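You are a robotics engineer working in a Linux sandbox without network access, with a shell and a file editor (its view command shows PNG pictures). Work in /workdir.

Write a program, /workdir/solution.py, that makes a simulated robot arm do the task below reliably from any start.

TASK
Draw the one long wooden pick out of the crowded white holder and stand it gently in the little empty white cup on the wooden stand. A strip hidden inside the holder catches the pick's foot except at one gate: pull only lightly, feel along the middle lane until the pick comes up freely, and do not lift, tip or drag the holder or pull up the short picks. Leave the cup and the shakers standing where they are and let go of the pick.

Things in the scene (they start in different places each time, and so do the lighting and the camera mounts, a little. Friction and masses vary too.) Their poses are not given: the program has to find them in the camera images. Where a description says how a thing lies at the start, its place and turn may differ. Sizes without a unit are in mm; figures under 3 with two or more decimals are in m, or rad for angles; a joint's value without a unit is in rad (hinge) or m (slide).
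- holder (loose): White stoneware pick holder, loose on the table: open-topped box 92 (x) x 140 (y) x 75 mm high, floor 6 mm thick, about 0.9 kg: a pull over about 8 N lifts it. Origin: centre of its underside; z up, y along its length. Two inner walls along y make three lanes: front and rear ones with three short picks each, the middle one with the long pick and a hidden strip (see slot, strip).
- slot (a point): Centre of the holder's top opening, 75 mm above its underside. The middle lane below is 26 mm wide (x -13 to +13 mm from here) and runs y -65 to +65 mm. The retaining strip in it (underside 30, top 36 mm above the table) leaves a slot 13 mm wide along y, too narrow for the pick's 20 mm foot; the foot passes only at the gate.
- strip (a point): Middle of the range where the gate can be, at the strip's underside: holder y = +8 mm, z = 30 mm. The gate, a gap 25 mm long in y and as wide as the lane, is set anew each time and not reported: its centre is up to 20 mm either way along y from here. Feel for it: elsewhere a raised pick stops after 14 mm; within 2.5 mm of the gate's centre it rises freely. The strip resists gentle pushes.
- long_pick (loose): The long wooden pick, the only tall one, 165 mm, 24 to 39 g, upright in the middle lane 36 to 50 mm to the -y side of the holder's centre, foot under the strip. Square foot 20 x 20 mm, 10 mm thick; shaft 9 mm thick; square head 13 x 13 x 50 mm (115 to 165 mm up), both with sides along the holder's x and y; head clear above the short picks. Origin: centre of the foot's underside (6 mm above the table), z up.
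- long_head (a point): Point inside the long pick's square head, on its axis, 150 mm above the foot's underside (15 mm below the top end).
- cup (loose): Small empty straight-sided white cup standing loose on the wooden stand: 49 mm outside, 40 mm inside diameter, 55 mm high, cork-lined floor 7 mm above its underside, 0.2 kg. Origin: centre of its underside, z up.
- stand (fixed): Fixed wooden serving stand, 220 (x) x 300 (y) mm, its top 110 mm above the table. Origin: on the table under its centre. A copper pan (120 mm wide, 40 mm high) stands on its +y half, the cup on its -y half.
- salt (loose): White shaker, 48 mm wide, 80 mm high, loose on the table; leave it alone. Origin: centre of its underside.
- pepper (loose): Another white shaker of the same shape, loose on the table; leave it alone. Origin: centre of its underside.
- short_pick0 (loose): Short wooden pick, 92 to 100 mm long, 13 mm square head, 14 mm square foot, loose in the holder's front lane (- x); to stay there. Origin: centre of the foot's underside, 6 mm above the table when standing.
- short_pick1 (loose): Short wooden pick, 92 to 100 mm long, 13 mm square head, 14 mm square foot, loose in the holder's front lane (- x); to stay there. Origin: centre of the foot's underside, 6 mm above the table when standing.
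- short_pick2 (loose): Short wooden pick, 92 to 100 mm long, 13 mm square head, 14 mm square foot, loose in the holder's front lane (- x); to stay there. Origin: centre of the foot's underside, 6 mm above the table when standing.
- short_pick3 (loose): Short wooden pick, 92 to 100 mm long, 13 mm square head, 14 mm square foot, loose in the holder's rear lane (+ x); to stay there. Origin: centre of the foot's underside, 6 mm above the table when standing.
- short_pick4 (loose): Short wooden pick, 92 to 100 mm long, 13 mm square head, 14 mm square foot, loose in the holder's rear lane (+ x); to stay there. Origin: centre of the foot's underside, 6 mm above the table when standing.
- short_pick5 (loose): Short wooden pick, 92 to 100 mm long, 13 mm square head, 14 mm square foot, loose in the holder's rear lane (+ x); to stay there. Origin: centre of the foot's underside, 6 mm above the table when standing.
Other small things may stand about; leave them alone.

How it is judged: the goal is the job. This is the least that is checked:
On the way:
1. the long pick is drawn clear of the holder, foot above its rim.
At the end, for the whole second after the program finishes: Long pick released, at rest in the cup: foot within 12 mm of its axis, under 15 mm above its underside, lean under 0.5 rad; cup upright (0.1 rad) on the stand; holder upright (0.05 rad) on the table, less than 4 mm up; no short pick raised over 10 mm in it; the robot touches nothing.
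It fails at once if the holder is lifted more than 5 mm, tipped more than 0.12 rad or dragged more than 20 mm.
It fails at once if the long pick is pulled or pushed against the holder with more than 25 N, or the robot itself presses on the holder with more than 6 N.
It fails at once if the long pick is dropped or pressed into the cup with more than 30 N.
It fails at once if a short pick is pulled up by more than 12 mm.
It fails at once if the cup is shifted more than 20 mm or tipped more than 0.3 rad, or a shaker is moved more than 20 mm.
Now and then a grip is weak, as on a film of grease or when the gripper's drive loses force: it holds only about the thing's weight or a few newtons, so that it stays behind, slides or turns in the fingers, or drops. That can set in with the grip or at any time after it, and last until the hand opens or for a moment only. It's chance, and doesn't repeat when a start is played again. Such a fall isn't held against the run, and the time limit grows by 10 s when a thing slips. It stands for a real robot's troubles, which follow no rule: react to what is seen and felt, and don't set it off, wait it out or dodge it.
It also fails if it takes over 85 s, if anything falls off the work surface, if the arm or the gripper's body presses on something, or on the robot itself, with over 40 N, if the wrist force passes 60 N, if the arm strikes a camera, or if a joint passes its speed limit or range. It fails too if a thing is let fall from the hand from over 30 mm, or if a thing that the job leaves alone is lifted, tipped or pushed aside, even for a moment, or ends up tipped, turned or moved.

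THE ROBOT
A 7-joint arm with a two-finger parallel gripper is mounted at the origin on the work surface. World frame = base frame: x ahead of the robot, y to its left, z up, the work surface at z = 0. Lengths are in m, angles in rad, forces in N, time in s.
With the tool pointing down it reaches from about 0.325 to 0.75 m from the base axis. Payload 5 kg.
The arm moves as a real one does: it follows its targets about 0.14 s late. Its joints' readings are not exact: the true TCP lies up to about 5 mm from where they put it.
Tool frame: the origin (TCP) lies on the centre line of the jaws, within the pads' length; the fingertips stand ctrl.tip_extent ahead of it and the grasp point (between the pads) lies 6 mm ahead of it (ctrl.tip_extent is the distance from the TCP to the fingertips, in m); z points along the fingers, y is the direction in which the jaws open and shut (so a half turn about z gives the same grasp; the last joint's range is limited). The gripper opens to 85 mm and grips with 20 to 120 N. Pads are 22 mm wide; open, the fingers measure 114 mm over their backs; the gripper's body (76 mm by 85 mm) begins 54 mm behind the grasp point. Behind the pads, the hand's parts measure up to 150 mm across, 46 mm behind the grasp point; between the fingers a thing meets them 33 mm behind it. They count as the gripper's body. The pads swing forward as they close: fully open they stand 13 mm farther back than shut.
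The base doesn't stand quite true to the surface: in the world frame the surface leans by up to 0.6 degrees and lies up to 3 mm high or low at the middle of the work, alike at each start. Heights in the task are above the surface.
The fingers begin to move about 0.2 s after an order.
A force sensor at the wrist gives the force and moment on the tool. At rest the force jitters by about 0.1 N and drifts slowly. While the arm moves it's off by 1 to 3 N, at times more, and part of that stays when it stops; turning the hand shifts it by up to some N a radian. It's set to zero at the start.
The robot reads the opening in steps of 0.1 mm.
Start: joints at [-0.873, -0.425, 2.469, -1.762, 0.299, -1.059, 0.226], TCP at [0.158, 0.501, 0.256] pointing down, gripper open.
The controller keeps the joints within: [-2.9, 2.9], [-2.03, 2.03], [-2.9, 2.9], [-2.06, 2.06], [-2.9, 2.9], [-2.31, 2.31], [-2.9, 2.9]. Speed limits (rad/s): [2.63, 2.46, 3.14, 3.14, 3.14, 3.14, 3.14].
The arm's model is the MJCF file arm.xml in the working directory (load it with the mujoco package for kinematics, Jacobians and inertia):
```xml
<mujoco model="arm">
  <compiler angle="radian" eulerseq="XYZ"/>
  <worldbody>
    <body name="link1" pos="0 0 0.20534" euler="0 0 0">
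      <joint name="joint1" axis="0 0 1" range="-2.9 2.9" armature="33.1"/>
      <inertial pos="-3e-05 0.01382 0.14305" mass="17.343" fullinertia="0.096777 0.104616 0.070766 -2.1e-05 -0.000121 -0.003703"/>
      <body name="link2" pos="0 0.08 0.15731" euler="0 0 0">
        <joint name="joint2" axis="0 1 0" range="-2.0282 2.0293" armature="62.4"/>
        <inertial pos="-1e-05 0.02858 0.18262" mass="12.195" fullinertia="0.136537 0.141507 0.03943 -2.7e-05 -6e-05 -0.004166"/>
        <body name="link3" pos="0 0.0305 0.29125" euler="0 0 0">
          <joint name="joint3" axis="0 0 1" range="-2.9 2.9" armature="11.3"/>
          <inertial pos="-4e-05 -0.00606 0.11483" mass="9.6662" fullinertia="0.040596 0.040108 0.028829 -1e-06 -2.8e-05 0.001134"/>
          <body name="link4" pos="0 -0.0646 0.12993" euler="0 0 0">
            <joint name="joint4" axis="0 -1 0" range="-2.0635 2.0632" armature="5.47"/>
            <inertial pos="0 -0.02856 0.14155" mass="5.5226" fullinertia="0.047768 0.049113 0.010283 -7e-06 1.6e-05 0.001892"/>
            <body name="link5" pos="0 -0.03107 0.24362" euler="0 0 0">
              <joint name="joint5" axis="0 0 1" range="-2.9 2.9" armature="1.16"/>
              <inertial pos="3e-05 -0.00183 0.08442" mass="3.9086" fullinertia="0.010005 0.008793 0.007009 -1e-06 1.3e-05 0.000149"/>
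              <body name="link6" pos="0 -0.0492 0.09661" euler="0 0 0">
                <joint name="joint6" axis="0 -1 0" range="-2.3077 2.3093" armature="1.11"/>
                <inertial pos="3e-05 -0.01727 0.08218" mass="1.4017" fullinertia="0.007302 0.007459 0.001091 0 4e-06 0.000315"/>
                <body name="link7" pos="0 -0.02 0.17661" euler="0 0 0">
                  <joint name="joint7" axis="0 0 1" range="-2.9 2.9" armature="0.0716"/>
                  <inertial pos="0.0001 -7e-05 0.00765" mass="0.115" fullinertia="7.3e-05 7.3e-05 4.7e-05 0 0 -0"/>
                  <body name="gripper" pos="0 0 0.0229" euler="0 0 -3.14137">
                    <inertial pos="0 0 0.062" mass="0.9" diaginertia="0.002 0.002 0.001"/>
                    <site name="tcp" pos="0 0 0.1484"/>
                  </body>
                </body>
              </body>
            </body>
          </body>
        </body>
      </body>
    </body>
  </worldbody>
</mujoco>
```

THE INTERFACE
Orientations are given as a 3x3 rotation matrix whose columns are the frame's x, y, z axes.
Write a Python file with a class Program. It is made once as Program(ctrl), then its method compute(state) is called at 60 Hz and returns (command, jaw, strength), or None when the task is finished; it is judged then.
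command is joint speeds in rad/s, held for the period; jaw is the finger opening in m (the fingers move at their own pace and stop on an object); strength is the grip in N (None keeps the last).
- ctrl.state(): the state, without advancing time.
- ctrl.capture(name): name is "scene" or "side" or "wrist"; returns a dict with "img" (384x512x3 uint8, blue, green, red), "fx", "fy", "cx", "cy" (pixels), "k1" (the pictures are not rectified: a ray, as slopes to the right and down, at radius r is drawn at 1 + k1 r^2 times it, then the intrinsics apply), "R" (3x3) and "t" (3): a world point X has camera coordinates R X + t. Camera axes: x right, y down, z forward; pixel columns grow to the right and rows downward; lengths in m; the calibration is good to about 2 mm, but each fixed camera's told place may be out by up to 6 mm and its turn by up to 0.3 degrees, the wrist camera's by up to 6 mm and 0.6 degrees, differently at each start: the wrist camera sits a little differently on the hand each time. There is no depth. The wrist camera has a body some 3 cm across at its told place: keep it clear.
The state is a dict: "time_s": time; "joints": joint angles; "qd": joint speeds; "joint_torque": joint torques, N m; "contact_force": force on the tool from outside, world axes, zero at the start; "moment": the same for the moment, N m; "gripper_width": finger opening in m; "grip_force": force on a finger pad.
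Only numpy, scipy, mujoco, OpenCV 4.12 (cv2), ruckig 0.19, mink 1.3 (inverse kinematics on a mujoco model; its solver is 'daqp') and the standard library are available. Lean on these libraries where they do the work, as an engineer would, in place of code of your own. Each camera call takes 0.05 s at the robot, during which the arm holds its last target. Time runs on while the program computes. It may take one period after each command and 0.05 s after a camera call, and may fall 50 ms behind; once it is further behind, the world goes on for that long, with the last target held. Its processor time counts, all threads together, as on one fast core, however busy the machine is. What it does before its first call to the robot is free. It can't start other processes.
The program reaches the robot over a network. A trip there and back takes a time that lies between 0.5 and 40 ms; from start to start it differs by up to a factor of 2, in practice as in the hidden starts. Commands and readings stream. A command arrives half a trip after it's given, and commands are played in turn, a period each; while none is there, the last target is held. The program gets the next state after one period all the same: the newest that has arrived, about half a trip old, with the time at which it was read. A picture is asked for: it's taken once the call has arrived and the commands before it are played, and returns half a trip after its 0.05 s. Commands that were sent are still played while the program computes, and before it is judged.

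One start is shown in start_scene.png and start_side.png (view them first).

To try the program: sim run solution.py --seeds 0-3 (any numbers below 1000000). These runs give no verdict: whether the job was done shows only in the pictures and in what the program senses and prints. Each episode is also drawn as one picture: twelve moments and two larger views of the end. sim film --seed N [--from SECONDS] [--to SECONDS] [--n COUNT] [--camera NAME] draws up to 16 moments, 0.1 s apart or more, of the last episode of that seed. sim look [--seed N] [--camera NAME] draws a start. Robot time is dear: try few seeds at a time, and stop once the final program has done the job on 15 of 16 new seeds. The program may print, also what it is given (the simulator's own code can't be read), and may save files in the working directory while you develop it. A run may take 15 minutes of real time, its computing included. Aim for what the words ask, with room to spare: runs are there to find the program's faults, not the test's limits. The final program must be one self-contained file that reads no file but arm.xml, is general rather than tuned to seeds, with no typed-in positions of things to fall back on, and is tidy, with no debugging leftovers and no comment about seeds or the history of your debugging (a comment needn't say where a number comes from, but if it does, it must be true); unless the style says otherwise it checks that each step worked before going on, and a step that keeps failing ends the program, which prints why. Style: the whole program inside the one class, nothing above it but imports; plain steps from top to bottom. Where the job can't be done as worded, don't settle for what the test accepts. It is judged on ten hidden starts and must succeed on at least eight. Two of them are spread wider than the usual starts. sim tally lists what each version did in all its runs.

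View /workdir/start_scene.png

View /workdir/start_side.png

```bash
cd /workdir; ls -la; sim --help; sim run --help; sim look --help; sim film --help; nproc; python -V
```

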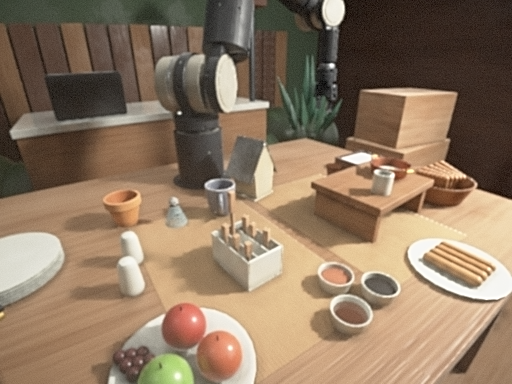

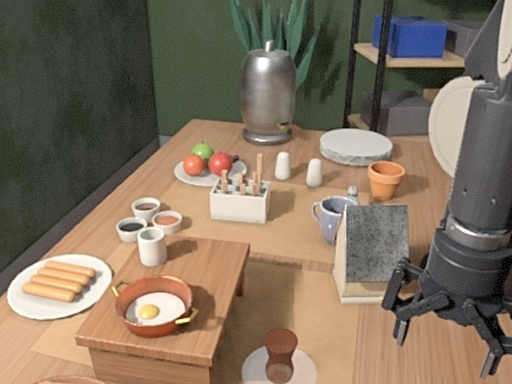

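```text
total 644
drwxr-xr-x  3 agent agent   4096 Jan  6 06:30 .
drwxr-xr-x 23 root  root    4096 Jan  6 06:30 ..
-rw-r--r--  1 agent agent   2433 Jan  1  1970 arm.xml
drwxr-xr-x  2 agent agent   4096 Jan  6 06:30 pics
-rw-r--r--  1 agent agent 321144 Jan  1  1970 start_scene.png
-rw-r--r--  1 agent agent 317216 Jan  1  1970 start_side.png
usage: sim [-h] {run,look,film,tally} ...

positional arguments:
  {run,look,film,tally}

options:
  -h, --help            show this help message and exit
usage: sim run [-h] [--seeds SEEDS] [--film] program

positional arguments:
  program

options:
  -h, --help     show this help message and exit
  --seeds SEEDS
  --film
usage: sim look [-h] [--seed SEED] [--camera CAMERA]

options:
  -h, --help       show this help message and exit
  --seed SEED
  --camera CAMERA
usage: sim film [-h] [--seed SEED] [--from START] [--to STOP] [--n N]
                [--camera CAMERA]

options:
  -h, --help       show this help message and exit
  --seed SEED
  --from START
  --to STOP
  --n N
  --camera CAMERA
4
Python 3.13.15
```

```bash
cd /workdir; for s in 1 2 3; do sim look --seed $s; done; sim look --seed 1 --camera wrist; ls pics; sim tally
```

```text
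picture: /workdir/pics/look_1.png
picture: /workdir/pics/look_2.png
picture: /workdir/pics/look_3.png
picture: /workdir/pics/look_4.png
look_1.png
look_2.png
look_3.png
look_4.png
no runs yet
```

View /workdir/pics/look_1.png

View /workdir/pics/look_2.png

View /workdir/pics/look_3.png

View /workdir/pics/look_4.png

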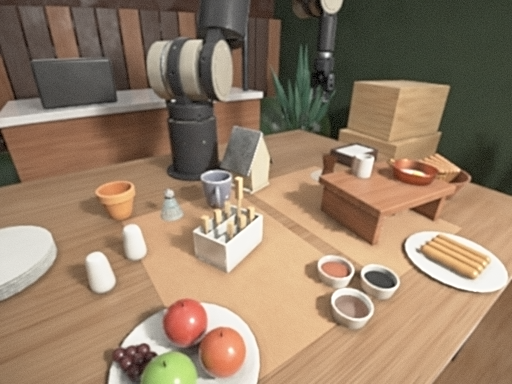

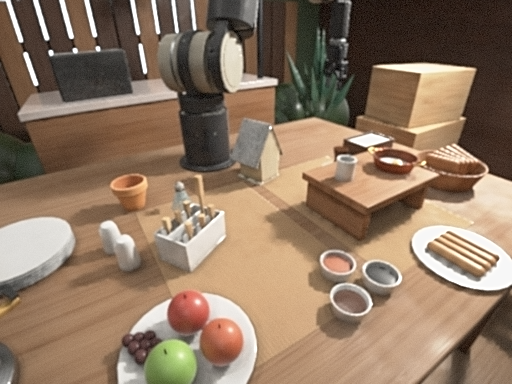

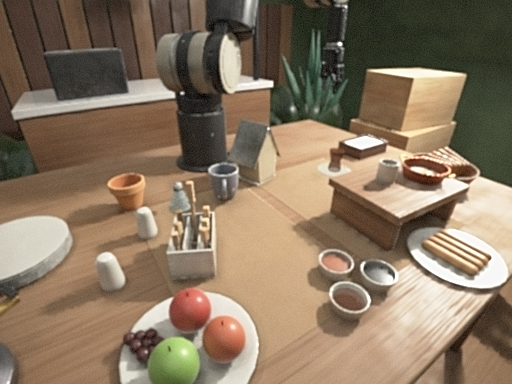

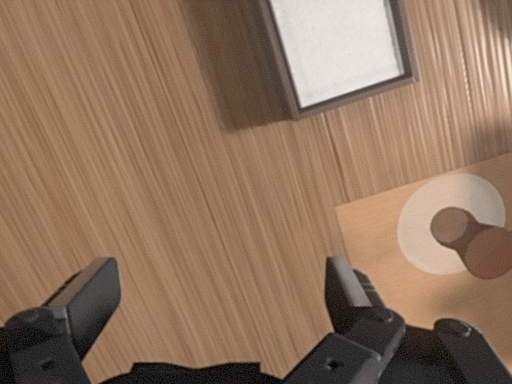

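```bash
cd /workdir; mkdir -p dev data; cat > dev/probe0.py <<'E'
import numpy as np, pickle, time, os
class Program:
    def __init__(s, ctrl):
        s.c=ctrl
        print([a for a in dir(ctrl) if not a.startswith('_')], ctrl.tip_extent)
        st=ctrl.state(); print(st)
        d={n:ctrl.capture(n) for n in ('scene','side','wrist')}
        for n in d:
            c=d[n]; print(n,{k:v for k,v in c.items() if k!='img'}, 'pos', -np.array(c['R']).T@c['t'])
        d['state']=st
        k=len([f for f in os.listdir('data') if f.startswith('start')])
        pickle.dump(d,open('data/start_%d_%d.pkl'%(k,os.getpid()),'wb'))
    def compute(s,state): return None
E
sim run dev/probe0.py --seeds 0-1; ls data pics
```

```text
seed 0: ran (1.54 s)
  peaks (forces smoothed over 0.04 s; joint_speed as a share of its limit): {'wrist_N': 0.03, 'joint_speed': 0.0}
  printed:
    ['Unreachable', 'capture', 'state', 'tip_extent'] 0.025
    {'time_s': 0.0, 'joints': array([-0.87339179, -0.42532309,  2.46955044, -1.76234495,  0.29894831,
           -1.05869703,  0.22580223]), 'qd': array([-6.07765217e-04, -2.94499831e-04, -5.21251344e-04,  3.23957448e-04,
            1.37915903e-04,  9.09080383e-04,  7.42534154e-05]), 'joint_torque': array([-4.39131017e-01,  5.44903231e+01, -1.13764382e+01,  2.70883613e+01,
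           -1.86470895e+00,  3.96275283e-03,  2.98291570e-02]), 'contact_force': array([0., 0., 0.]), 'moment': array([-0.00355448, -0.00229917, -0.0053465 ]), 'grip_force': 0.0, 'gripper_width': 0.085377}
    scene {'fx': 278.52323859889117, 'fy': 278.52323859889117, 'cx': 250.577161314652, 'cy': 197.54187185506228, 'k1': -0.05120243215693202, 'R': array([[ 0.53528327,  0.84466727, -0.00300266],
           [ 0.43274037, -0.277286  , -0.85781598],
           [-0.72540168,  0.45787517, -0.51394819]]), 't': array([-0.1926879 , -0.14505904,  1.12073764])} pos [ 0.97890048 -0.39062362  0.45098854]
    side {'fx': 480.06616171965294, 'fy': 480.06616171965294, 'cx': 261.69761211370235, 'cy': 190.44772871112286, 'k1': -0.09598638995722134, 'R': array([[-0.97329318, -0.22836349,  0.02346279],
           [-0.12484723,  0.44077562, -0.88889258],
           [ 0.19264879, -0.86808235, -0.45751445]]), 't': array([0.46700062, 0.20091377, 1.01803659])} pos [0.28348853 0.9018276  0.63340008]
    wrist {'fx': 344.91168415994036, 'fy': 344.91168415994036, 'cx': 257.87632417023434, 'cy': 194.039396594933, 'k1': -0.02674001599505031, 'R': array([[ 9.53571765e-01, -3.01165585e-01, -4.24984531e-04],
           [-2.89202229e-01, -9.16084501e-01,  2.77761151e-01],
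           [-8.40414211e-02, -2.64742284e-01, -9.60650073e-01]]), 't': array([-0.01036272,  0.46833154,  0.52373413])} pos [0.18933949 0.56456494 0.37303652]
seed 1: ran (1.54 s)
  peaks (forces smoothed over 0.04 s; joint_speed as a share of its limit): {'wrist_N': 0.03, 'joint_speed': 0.0}
  printed:
    ['Unreachable', 'capture', 'state', 'tip_extent'] 0.025
    {'time_s': 0.0, 'joints': array([-0.87339044, -0.42532185,  2.46954857, -1.76234629,  0.29894869,
           -1.05869347,  0.22579957]), 'qd': array([-5.17589321e-04, -6.54853436e-05,  6.55268352e-04,  8.57433623e-04,
            2.15323500e-04,  4.40997085e-04,  2.50924431e-04]), 'joint_torque': array([-4.34778359e-01,  5.45227110e+01, -1.13608681e+01,  2.71269154e+01,
           -1.83585821e+00,  1.64019790e-02,  2.93220495e-02]), 'contact_force': array([0., 0., 0.]), 'moment': array([ 0.00527598, -0.01207119,  0.00357138]), 'grip_force': 0.0, 'gripper_width': 0.085377}
    scene {'fx': 278.52323859889117, 'fy': 278.52323859889117, 'cx': 250.577161314652, 'cy': 197.54187185506228, 'k1': -0.05120243215693202, 'R': array([[ 0.56710847,  0.82364075,  0.00197424],
           [ 0.3832197 , -0.26173834, -0.88579665],
           [-0.72906148,  0.50309935, -0.46406939]]), 't': array([-0.21790938, -0.11845223,  1.11448036])} pos [ 0.98149618 -0.41221879  0.41270184]
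    side {'fx': 480.06616171965294, 'fy': 480.06616171965294, 'cx': 261.69761211370235, 'cy': 190.44772871112286, 'k1': -0.09598638995722134, 'R': array([[-0.97856437, -0.20548483, -0.01370222],
           [-0.08373208,  0.45777255, -0.88511764],
           [ 0.18815075, -0.86499727, -0.46516558]]), 't': array([0.47420627, 0.17762172, 1.04057292])} pos [0.28312942 0.91622458 0.6477525 ]
    wrist {'fx': 344.91168415994036, 'fy': 344.91168415994036, 'cx': 257.87632417023434, 'cy': 194.039396594933, 'k1': -0.02674001599505031, 'R': array([[ 9.53571765e-01, -3.01165585e-01, -4.24984531e-04],
           [-2.89202229e-01, -9.16084501e-01,  2.77761151e-01],
           [-8.40414211e-02, -2.64742284e-01, -9.60650073e-01]]), 't': array([-0.01035867,  0.46833097,  0.523738  ])} pos [0.18933578 0.56456666 0.37304039]
2 run
data:
start_0_1197.pkl
start_1_1198.pkl

pics:
look_1.png
look_2.png
look_3.png
look_4.png
```

```bash
cd /workdir; cat > dev/a.py <<'E'
import numpy as np, pickle, mujoco, glob, cv2
np.set_printoptions(precision=4,suppress=True)
d=pickle.load(open(sorted(glob.glob('data/start_*'))[0],'rb'))
m=mujoco.MjModel.from_xml_path('arm.xml'); D=mujoco.MjData(m)
D.qpos[:]=d['state']['joints']; mujoco.mj_forward(m,D)
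p=D.site_xpos[0];R=D.site_xmat[0].reshape(3,3);print(p,R)
c=d['wrist']; Rc=c['R'].T; pc=-Rc@c['t']
print('cam in tool',R.T@(pc-p),R.T@Rc)
print(D.xpos)
def back(c,u,v,z):
    x=np.array([(u-c['cx'])/c['fx'],(v-c['cy'])/c['fy']]);y=x.copy()
    for i in range(8): y=x/(1+c['k1']*y@y)
    r=c['R'].T@np.r_[y,1];o=-c['R'].T@c['t'];return o+r*(z-o[2])/r[2]
c=d['scene']
for n,u,v,z in [('holder',247,240,.075),('cup',383,172,.165),('house',252,195,0),('housetop',250,140,.15),('mug',221,212,0),('pot',125,222,0),('apple',185,325,.04),('box',400,92,.3),('salt',131,292,0),('bowl',352,318,.03)]: print(n,back(c,u,v,z))
E
python dev/a.py
```

```text
[0.158  0.5006 0.2561] [[ 0.301   0.9536  0.0002]
 [ 0.9536 -0.301  -0.0005]
 [-0.0004  0.0003 -1.    ]]
cam in tool [ 0.0704  0.0106 -0.1169] [[-0.0002 -0.9608 -0.2774]
 [ 1.      0.     -0.0008]
 [ 0.0007 -0.2774  0.9608]]
[[0.     0.     0.    ]
 [0.     0.     0.2053]
 [0.0613 0.0514 0.3627]
 [0.0075 0.1631 0.628 ]
 [0.0354 0.2086 0.7629]
 [0.0823 0.4223 0.6514]
 [0.138  0.5023 0.604 ]
 [0.158  0.5006 0.4274]
 [0.158  0.5006 0.4045]]
holder [ 0.5995 -0.1572  0.075 ]
cup [0.6617 0.1886 0.165 ]
house [0.3211 0.0491 0.    ]
housetop [0.2237 0.1078 0.15  ]
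mug [ 0.3592 -0.0871  0.    ]
pot [ 0.2576 -0.333   0.    ]
apple [ 0.6892 -0.3335  0.04  ]
box [0.4469 0.5857 0.3   ]
salt [ 0.529  -0.3835  0.    ]
bowl [ 0.8243 -0.1013  0.03  ]
```

```bash
cd /workdir; cat > dev/base.py <<'E'
import cv2
import mink
import mujoco
import numpy as np
import ruckig
from scipy.spatial.transform import Rotation
import pickle, os, time

class Base:
    DT = 1/60
    def __init__(self, ctrl):
        self.model = mujoco.MjModel.from_xml_path("arm.xml")
        self.data = mujoco.MjData(self.model)
        self.config = mink.Configuration(self.model)
        self.tool_task = mink.FrameTask("tcp", "site", 1.0, 0.5)
        self.posture = mink.PostureTask(self.model, [2e-3,1e-3,4e-3,1e-3,2e-3,1e-3,1e-4], gain=0.01)
        self.limits = [mink.ConfigurationLimit(self.model, gain=0.1, min_distance_from_limits=0.05),
            mink.VelocityLimit(self.model, {f"joint{i}": 1.8 for i in range(1,8)})]
        self.ctrl = ctrl
        self.state = ctrl.state()
        self.config.update(self.state["joints"])
        self.posture.set_target(self.state["joints"])
        self.pos, self.rot = self.fk(self.state["joints"])
        self.jaw, self.strength = 0.085, 40
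        self.log=[]; self.shots=[]; self.tag=''
        self.steps = self.run()
    def compute(self, state):
        self.state = state
        out = next(self.steps, None)
        self.log.append((dict(state), self.pos.copy(), self.config.q.copy(), self.tag))
        if out is None:
            pickle.dump((self.log,self.shots),open('data/%s_%d.pkl'%(self.NAME,time.time()*1000),'wb'))
        return out
    def fk(self, q):
        self.data.qpos[:] = q
        mujoco.mj_kinematics(self.model, self.data)
        return self.data.site_xpos[0].copy(), self.data.site_xmat[0].reshape(3,3).copy()
    def step(self, pos, rot):
        self.pos, self.rot = np.array(pos), rot
        self.tool_task.set_target(mink.SE3.from_rotation_and_translation(mink.SO3.from_matrix(rot), self.pos))
        v = mink.solve_ik(self.config, [self.tool_task, self.posture], self.DT, "daqp", 1e-9, limits=self.limits)
        self.config.integrate_inplace(v, self.DT)
        return v, self.jaw, self.strength
    def wait(self, t):
        for _ in range(round(t/self.DT)):
            yield np.zeros(7), self.jaw, self.strength
    def move(self, pos, rot=None, speed=0.4, acc=1.0):
        p0, r0 = self.pos, self.rot
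        rot = r0 if rot is None else rot
        turn = Rotation.from_matrix(rot @ r0.T).as_rotvec()
        L = max(np.linalg.norm(pos-p0), 1e-6); A = max(np.linalg.norm(turn),1e-6)
        inp = ruckig.InputParameter(1); inp.current_position=[0]; inp.target_position=[1]
        inp.max_velocity=[min(speed/L,1.4/A,50)]; a=min(acc/L,4/A,500); inp.max_acceleration=[a]; inp.max_jerk=[a*8]
        tr = ruckig.Trajectory(1); ruckig.Ruckig(1).calculate(inp,tr)
        for t in np.arange(self.DT, tr.duration+self.DT, self.DT):
            s = tr.at_time(min(t,tr.duration))[0][0]
            yield self.step(p0+s*(pos-p0), Rotation.from_rotvec(s*turn).as_matrix()@r0)
    def down(self, yaw):
        c,s=np.cos(yaw),np.sin(yaw)
        return np.array([[c,s,0],[s,-c,0],[0,0,-1.]])
    def snap(self, name='wrist'):
        c=self.ctrl.capture(name); c['name']=name; c['q']=self.state['joints']; c['time']=self.state['time_s']; c['tag']=self.tag
        self.shots.append(c); return c
E
cat dev/base.py > dev/p1.py; cat >> dev/p1.py <<'E'
class Program(Base):
    NAME='survey'
    def run(self):
        self.snap('scene'); self.snap('side')
        yield from self.move(self.pos+[0.03,-0.03,0.12])
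        for p,yaw in [((0.56,0.2,0.40),0.0),((0.54,-0.18,0.38),0.0),((0.54,-0.18,0.28),0.0),((0.54,-0.18,0.28),1.4)]:
            yield from self.move(np.array(p), self.down(yaw))
            yield from self.wait(0.4)
            self.snap()
            print(self.state['time_s'], self.state['joints'].round(2), (self.fk(self.state['joints'])[0]-self.pos).round(4), self.state['contact_force'].round(2))
        self.snap('scene'); self.snap('side')
E
sim run dev/p1.py --seeds 0-3; ls data pics
```

```text
seed 0: ran (9.83 s)
  peaks (forces smoothed over 0.04 s; joint_speed as a share of its limit): {'wrist_N': 1.26, 'joint_speed': 0.48}
  printed:
    3.075 [-1.93 -0.57  2.36 -1.16  0.39 -1.56  0.5 ] [-0.0012  0.0021  0.003 ] [ 2.25 -2.28  0.03]
    5.0417 [-2.5  -0.49  2.32 -1.34  0.36 -1.46 -0.16] [0.0006 0.0022 0.0012] [ 1.88 -2.66 -0.12]
    6.3083 [-2.51 -0.58  2.35 -1.54  0.44 -1.2  -0.24] [0.0005 0.0001 0.0021] [ 1.99 -2.33 -0.18]
    8.275 [-2.51 -0.58  2.36 -1.54  0.43 -1.2  -1.63] [0.0001 0.     0.0001] [-0.19  0.23 -0.12]
seed 1: ran (9.83 s)
  peaks (forces smoothed over 0.04 s; joint_speed as a share of its limit): {'wrist_N': 1.26, 'joint_speed': 0.48}
  printed:
    3.075 [-1.93 -0.57  2.36 -1.16  0.39 -1.56  0.5 ] [-0.0012  0.0021  0.003 ] [-2.23 -0.11  0.21]
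    5.0417 [-2.5  -0.49  2.32 -1.34  0.36 -1.46 -0.16] [0.0006 0.0022 0.0012] [-2.28 -0.03  0.16]
    6.3083 [-2.51 -0.58  2.35 -1.54  0.44 -1.2  -0.24] [0.0005 0.0001 0.0021] [-2.1  0.   0.2]
    8.275 [-2.51 -0.58  2.36 -1.54  0.43 -1.2  -1.63] [0.0001 0.     0.0001] [ 0.01  0.2  -0.1 ]
seed 2: ran (9.81 s)
  peaks (forces smoothed over 0.04 s; joint_speed as a share of its limit): {'wrist_N': 1.26, 'joint_speed': 0.48}
  printed:
    3.075 [-1.93 -0.57  2.36 -1.16  0.39 -1.56  0.5 ] [-0.0012  0.0021  0.003 ] [-0.72 -0.64  0.14]
    5.0417 [-2.5  -0.49  2.32 -1.34  0.36 -1.46 -0.16] [0.0006 0.0022 0.0012] [-0.92 -0.43 -0.26]
    6.3083 [-2.51 -0.58  2.35 -1.54  0.44 -1.2  -0.24] [0.0005 0.0001 0.0021] [-0.8  -0.22 -0.12]
    8.275 [-2.51 -0.58  2.36 -1.54  0.43 -1.2  -1.63] [0.0001 0.     0.0001] [ 0.09 -0.23  0.04]
seed 3: ran (9.78 s)
  peaks (forces smoothed over 0.04 s; joint_speed as a share of its limit): {'wrist_N': 1.26, 'joint_speed': 0.48}
  printed:
    3.0667 [-1.93 -0.57  2.36 -1.16  0.39 -1.56  0.5 ] [-0.0012  0.0021  0.003 ] [-0.02 -0.85  0.07]
    5.0333 [-2.5  -0.49  2.32 -1.34  0.36 -1.46 -0.16] [0.0006 0.0022 0.0012] [ 0.08 -0.59 -0.39]
    6.2917 [-2.51 -0.58  2.35 -1.54  0.44 -1.2  -0.24] [0.0005 0.0001 0.0021] [-0.01 -0.46 -0.07]
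    8.2583 [-2.51 -0.58  2.36 -1.54  0.43 -1.2  -1.63] [0.0001 0.     0.0001] [-0.51  0.14  0.09]
seed 0 drawn, picture: /workdir/pics/film_6_0.png
seed 1 drawn, picture: /workdir/pics/film_6_1.png
seed 2 drawn, picture: /workdir/pics/film_6_2.png
seed 3 drawn, picture: /workdir/pics/film_6_3.png
4 run
data:
start_0_1197.pkl
start_1_1198.pkl
survey_1799217210690.pkl
survey_1799217210719.pkl
survey_1799217211237.pkl
survey_1799217212504.pkl

pics:
film_6_0.png
film_6_1.png
film_6_2.png
film_6_3.png
look_1.png
look_2.png
look_3.png
look_4.png
```

```bash
cd /workdir; cat > dev/sheet.py <<'E'
import numpy as np, pickle, glob, cv2, sys
def sheet(ims,cols,out):
    while len(ims)%cols: ims.append(ims[0]*0)
    cv2.imwrite(out,np.vstack([np.hstack(ims[i:i+cols]) for i in range(0,len(ims),cols)]))
if __name__=='__main__':
    ims=[]
    for f in sorted(glob.glob(sys.argv[1])):
        log,shots=pickle.load(open(f,'rb'))[:2]
        ims+=[s['img'] for s in shots if s['name']=='wrist']
    sheet(ims,4,'pics/s.png')
E
python dev/sheet.py 'data/survey*'
```

View /workdir/pics/s.png

View /workdir/pics/film_6_0.png

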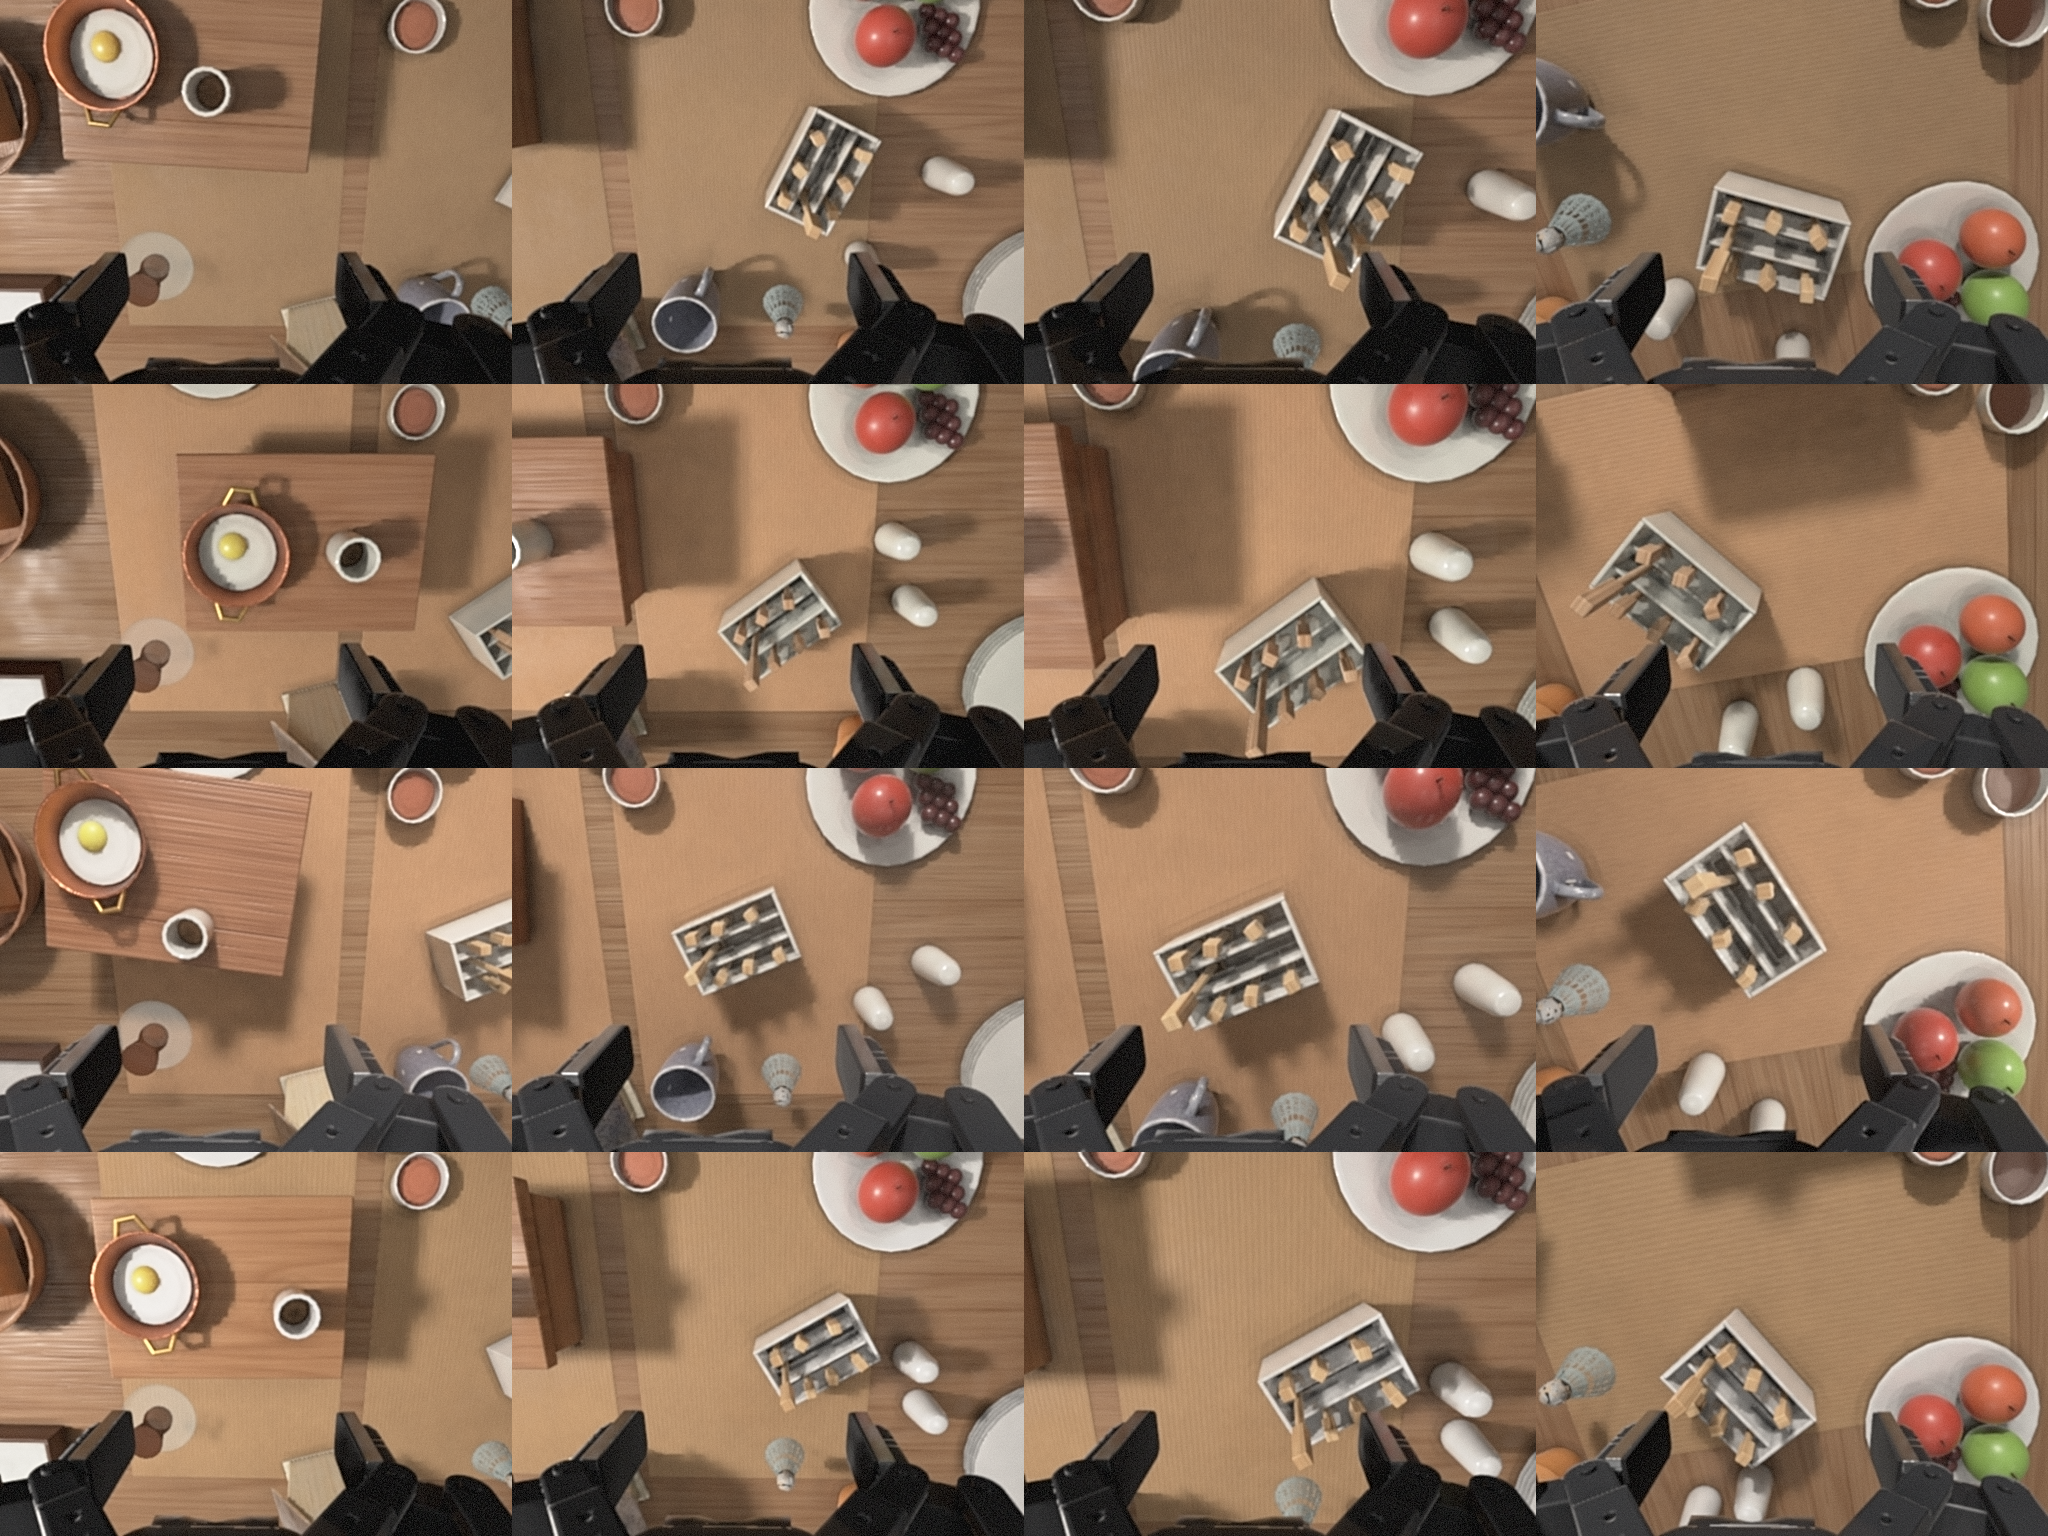

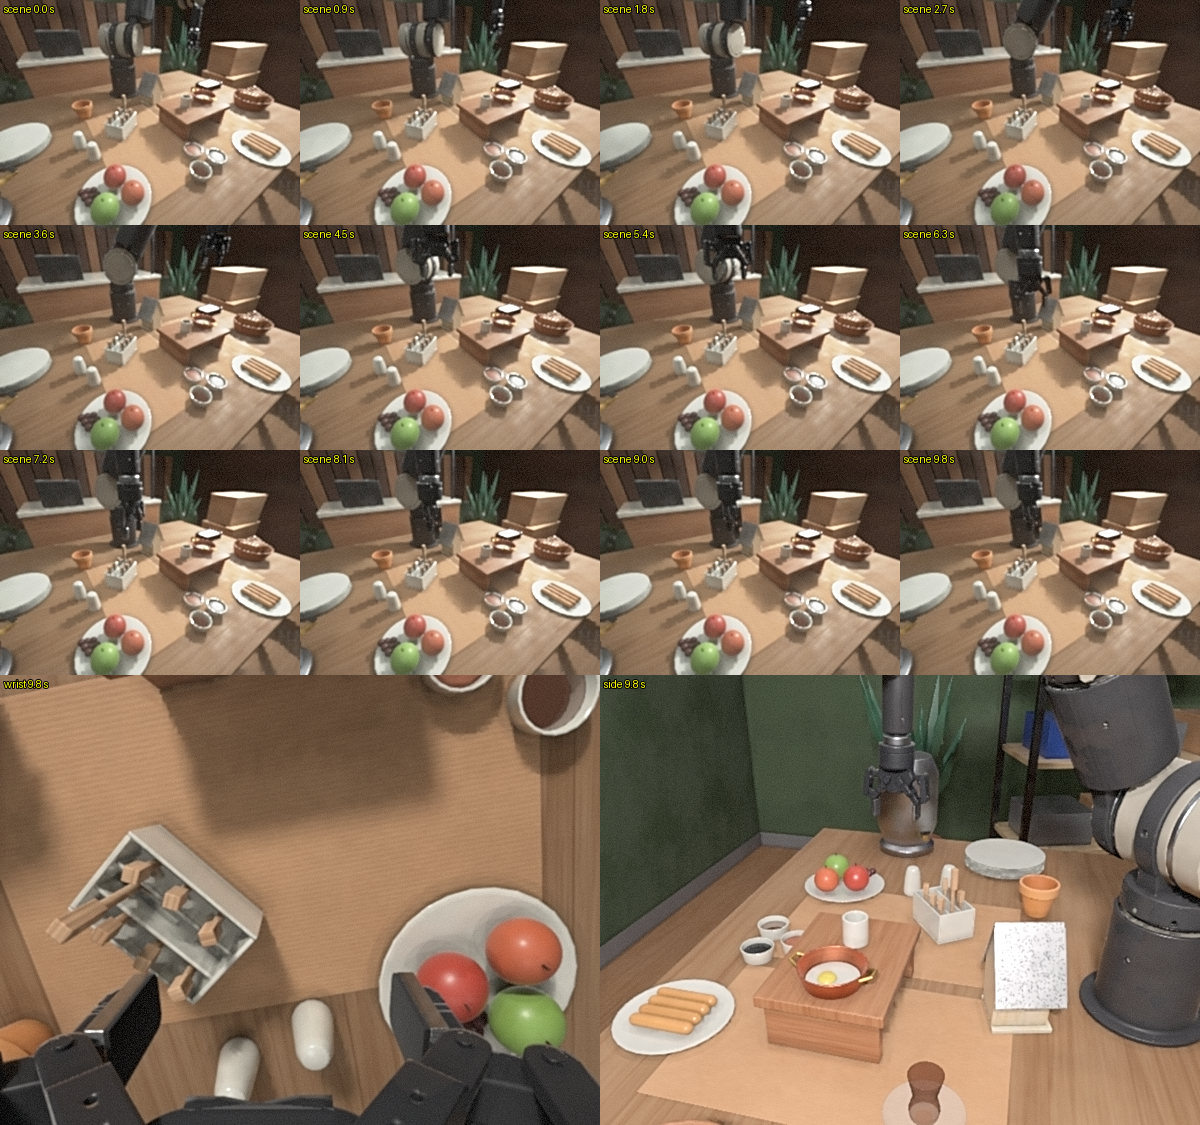

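```bash
cd /workdir; cat > dev/z.py <<'E'
import numpy as np, pickle, glob, cv2, sys
from sheet import sheet
F=sorted(glob.glob('data/survey*')); S=[[s for s in pickle.load(open(f,'rb'))[1] if s['name']=='wrist'] for f in F]
def crop(s,u,v,r=100): return cv2.resize(cv2.getRectSubPix(s['img'],(2*r,2*r),(u,v)),(700,700),interpolation=cv2.INTER_CUBIC)
sheet([crop(S[0][2],325,200),crop(S[1][2],270,280),crop(S[2][2],210,195),crop(S[3][3],200,240),crop(S[0][0],207,92,50),crop(S[1][0],355,172,50)],3,'pics/s.png')
E
python dev/z.py
```

View /workdir/pics/s.png

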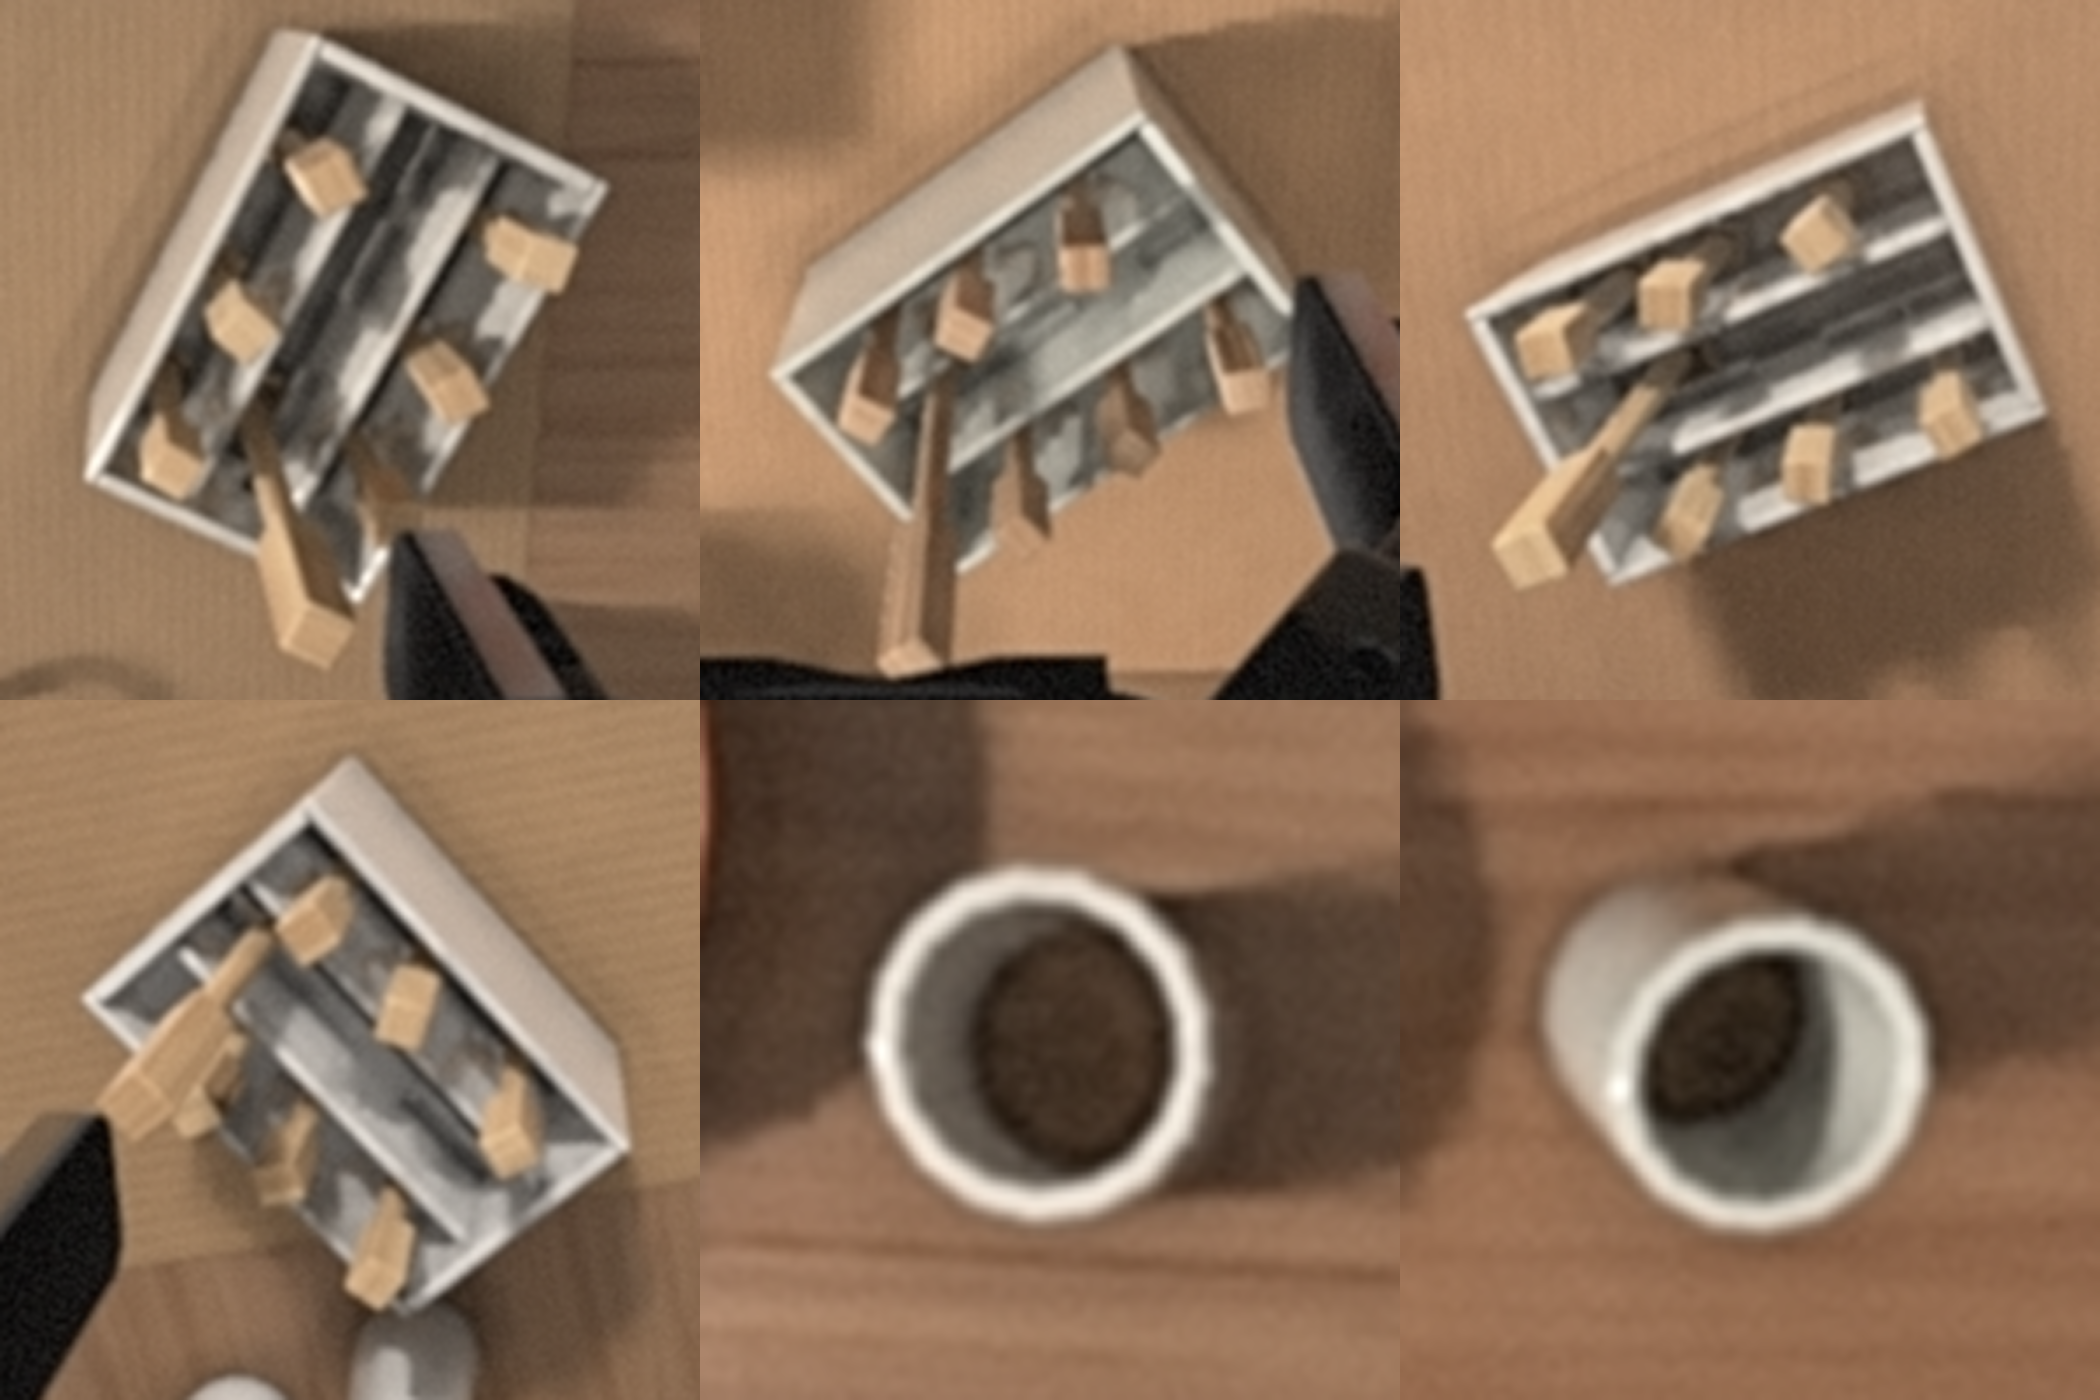

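```bash
cd /workdir; python -c "import matplotlib; print(matplotlib.__version__)"; cat > dev/plot.py <<'E'
import numpy as np, cv2
def plot(panels,out,W=1500,H=200):
    ims=[]
    cols=[(0,0,220),(0,150,0),(220,0,0),(0,0,0),(200,0,200)]
    for name,t,Y in panels:
        Y=np.array(Y).reshape(len(t),-1); im=np.full((H,W,3),255,np.uint8)
        lo,hi=np.nanmin(Y),np.nanmax(Y); hi+=1e-9
        X=lambda x:(60+(x-t[0])/(t[-1]-t[0])*(W-70))
        V=lambda y:H-15-(y-lo)/(hi-lo)*(H-25)
        for y in np.linspace(lo,hi,5):
            cv2.line(im,(60,int(V(y))),(W,int(V(y))),(225,)*3); cv2.putText(im,'%.2f'%y,(0,int(V(y))+4),0,.4,(0,0,0))
        for x in np.arange(np.ceil(t[0]),t[-1]):
            cv2.line(im,(int(X(x)),0),(int(X(x)),H),(225,)*3); cv2.putText(im,'%d'%x,(int(X(x)),H-2),0,.35,(0,0,0))
        for k in range(Y.shape[1]): cv2.polylines(im,[np.c_[X(t),V(Y[:,k])].astype(np.int32)],False,cols[k],1,cv2.LINE_AA)
        cv2.putText(im,name,(70,14),0,.5,(0,0,0)); ims.append(im)
    cv2.imwrite(out,np.vstack(ims))
E
cat > dev/b.py <<'E'
import numpy as np,pickle,glob
from plot import plot
P=[]
for f in sorted(glob.glob('data/survey*')):
    log=pickle.load(open(f,'rb'))[0]; t=np.array([l[0]['time_s'] for l in log])
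    P.append(('F',t,[l[0]['contact_force'] for l in log]))
P.append(('M',t,[l[0]['moment'] for l in log]))
P.append(('pos',t,[l[1] for l in log]))
P.append(('qerr',t,[(l[0]['joints']-l[2])[:5] for l in log]))
plot(P,'pics/s.png')
E
python dev/b.py
```

View /workdir/pics/s.png

```text
Traceback (most recent call last):
  File "<string>", line 1, in <module>
    import matplotlib; print(matplotlib.__version__)
    ^^^^^^^^^^^^^^^^^
ModuleNotFoundError: No module named 'matplotlib'
```

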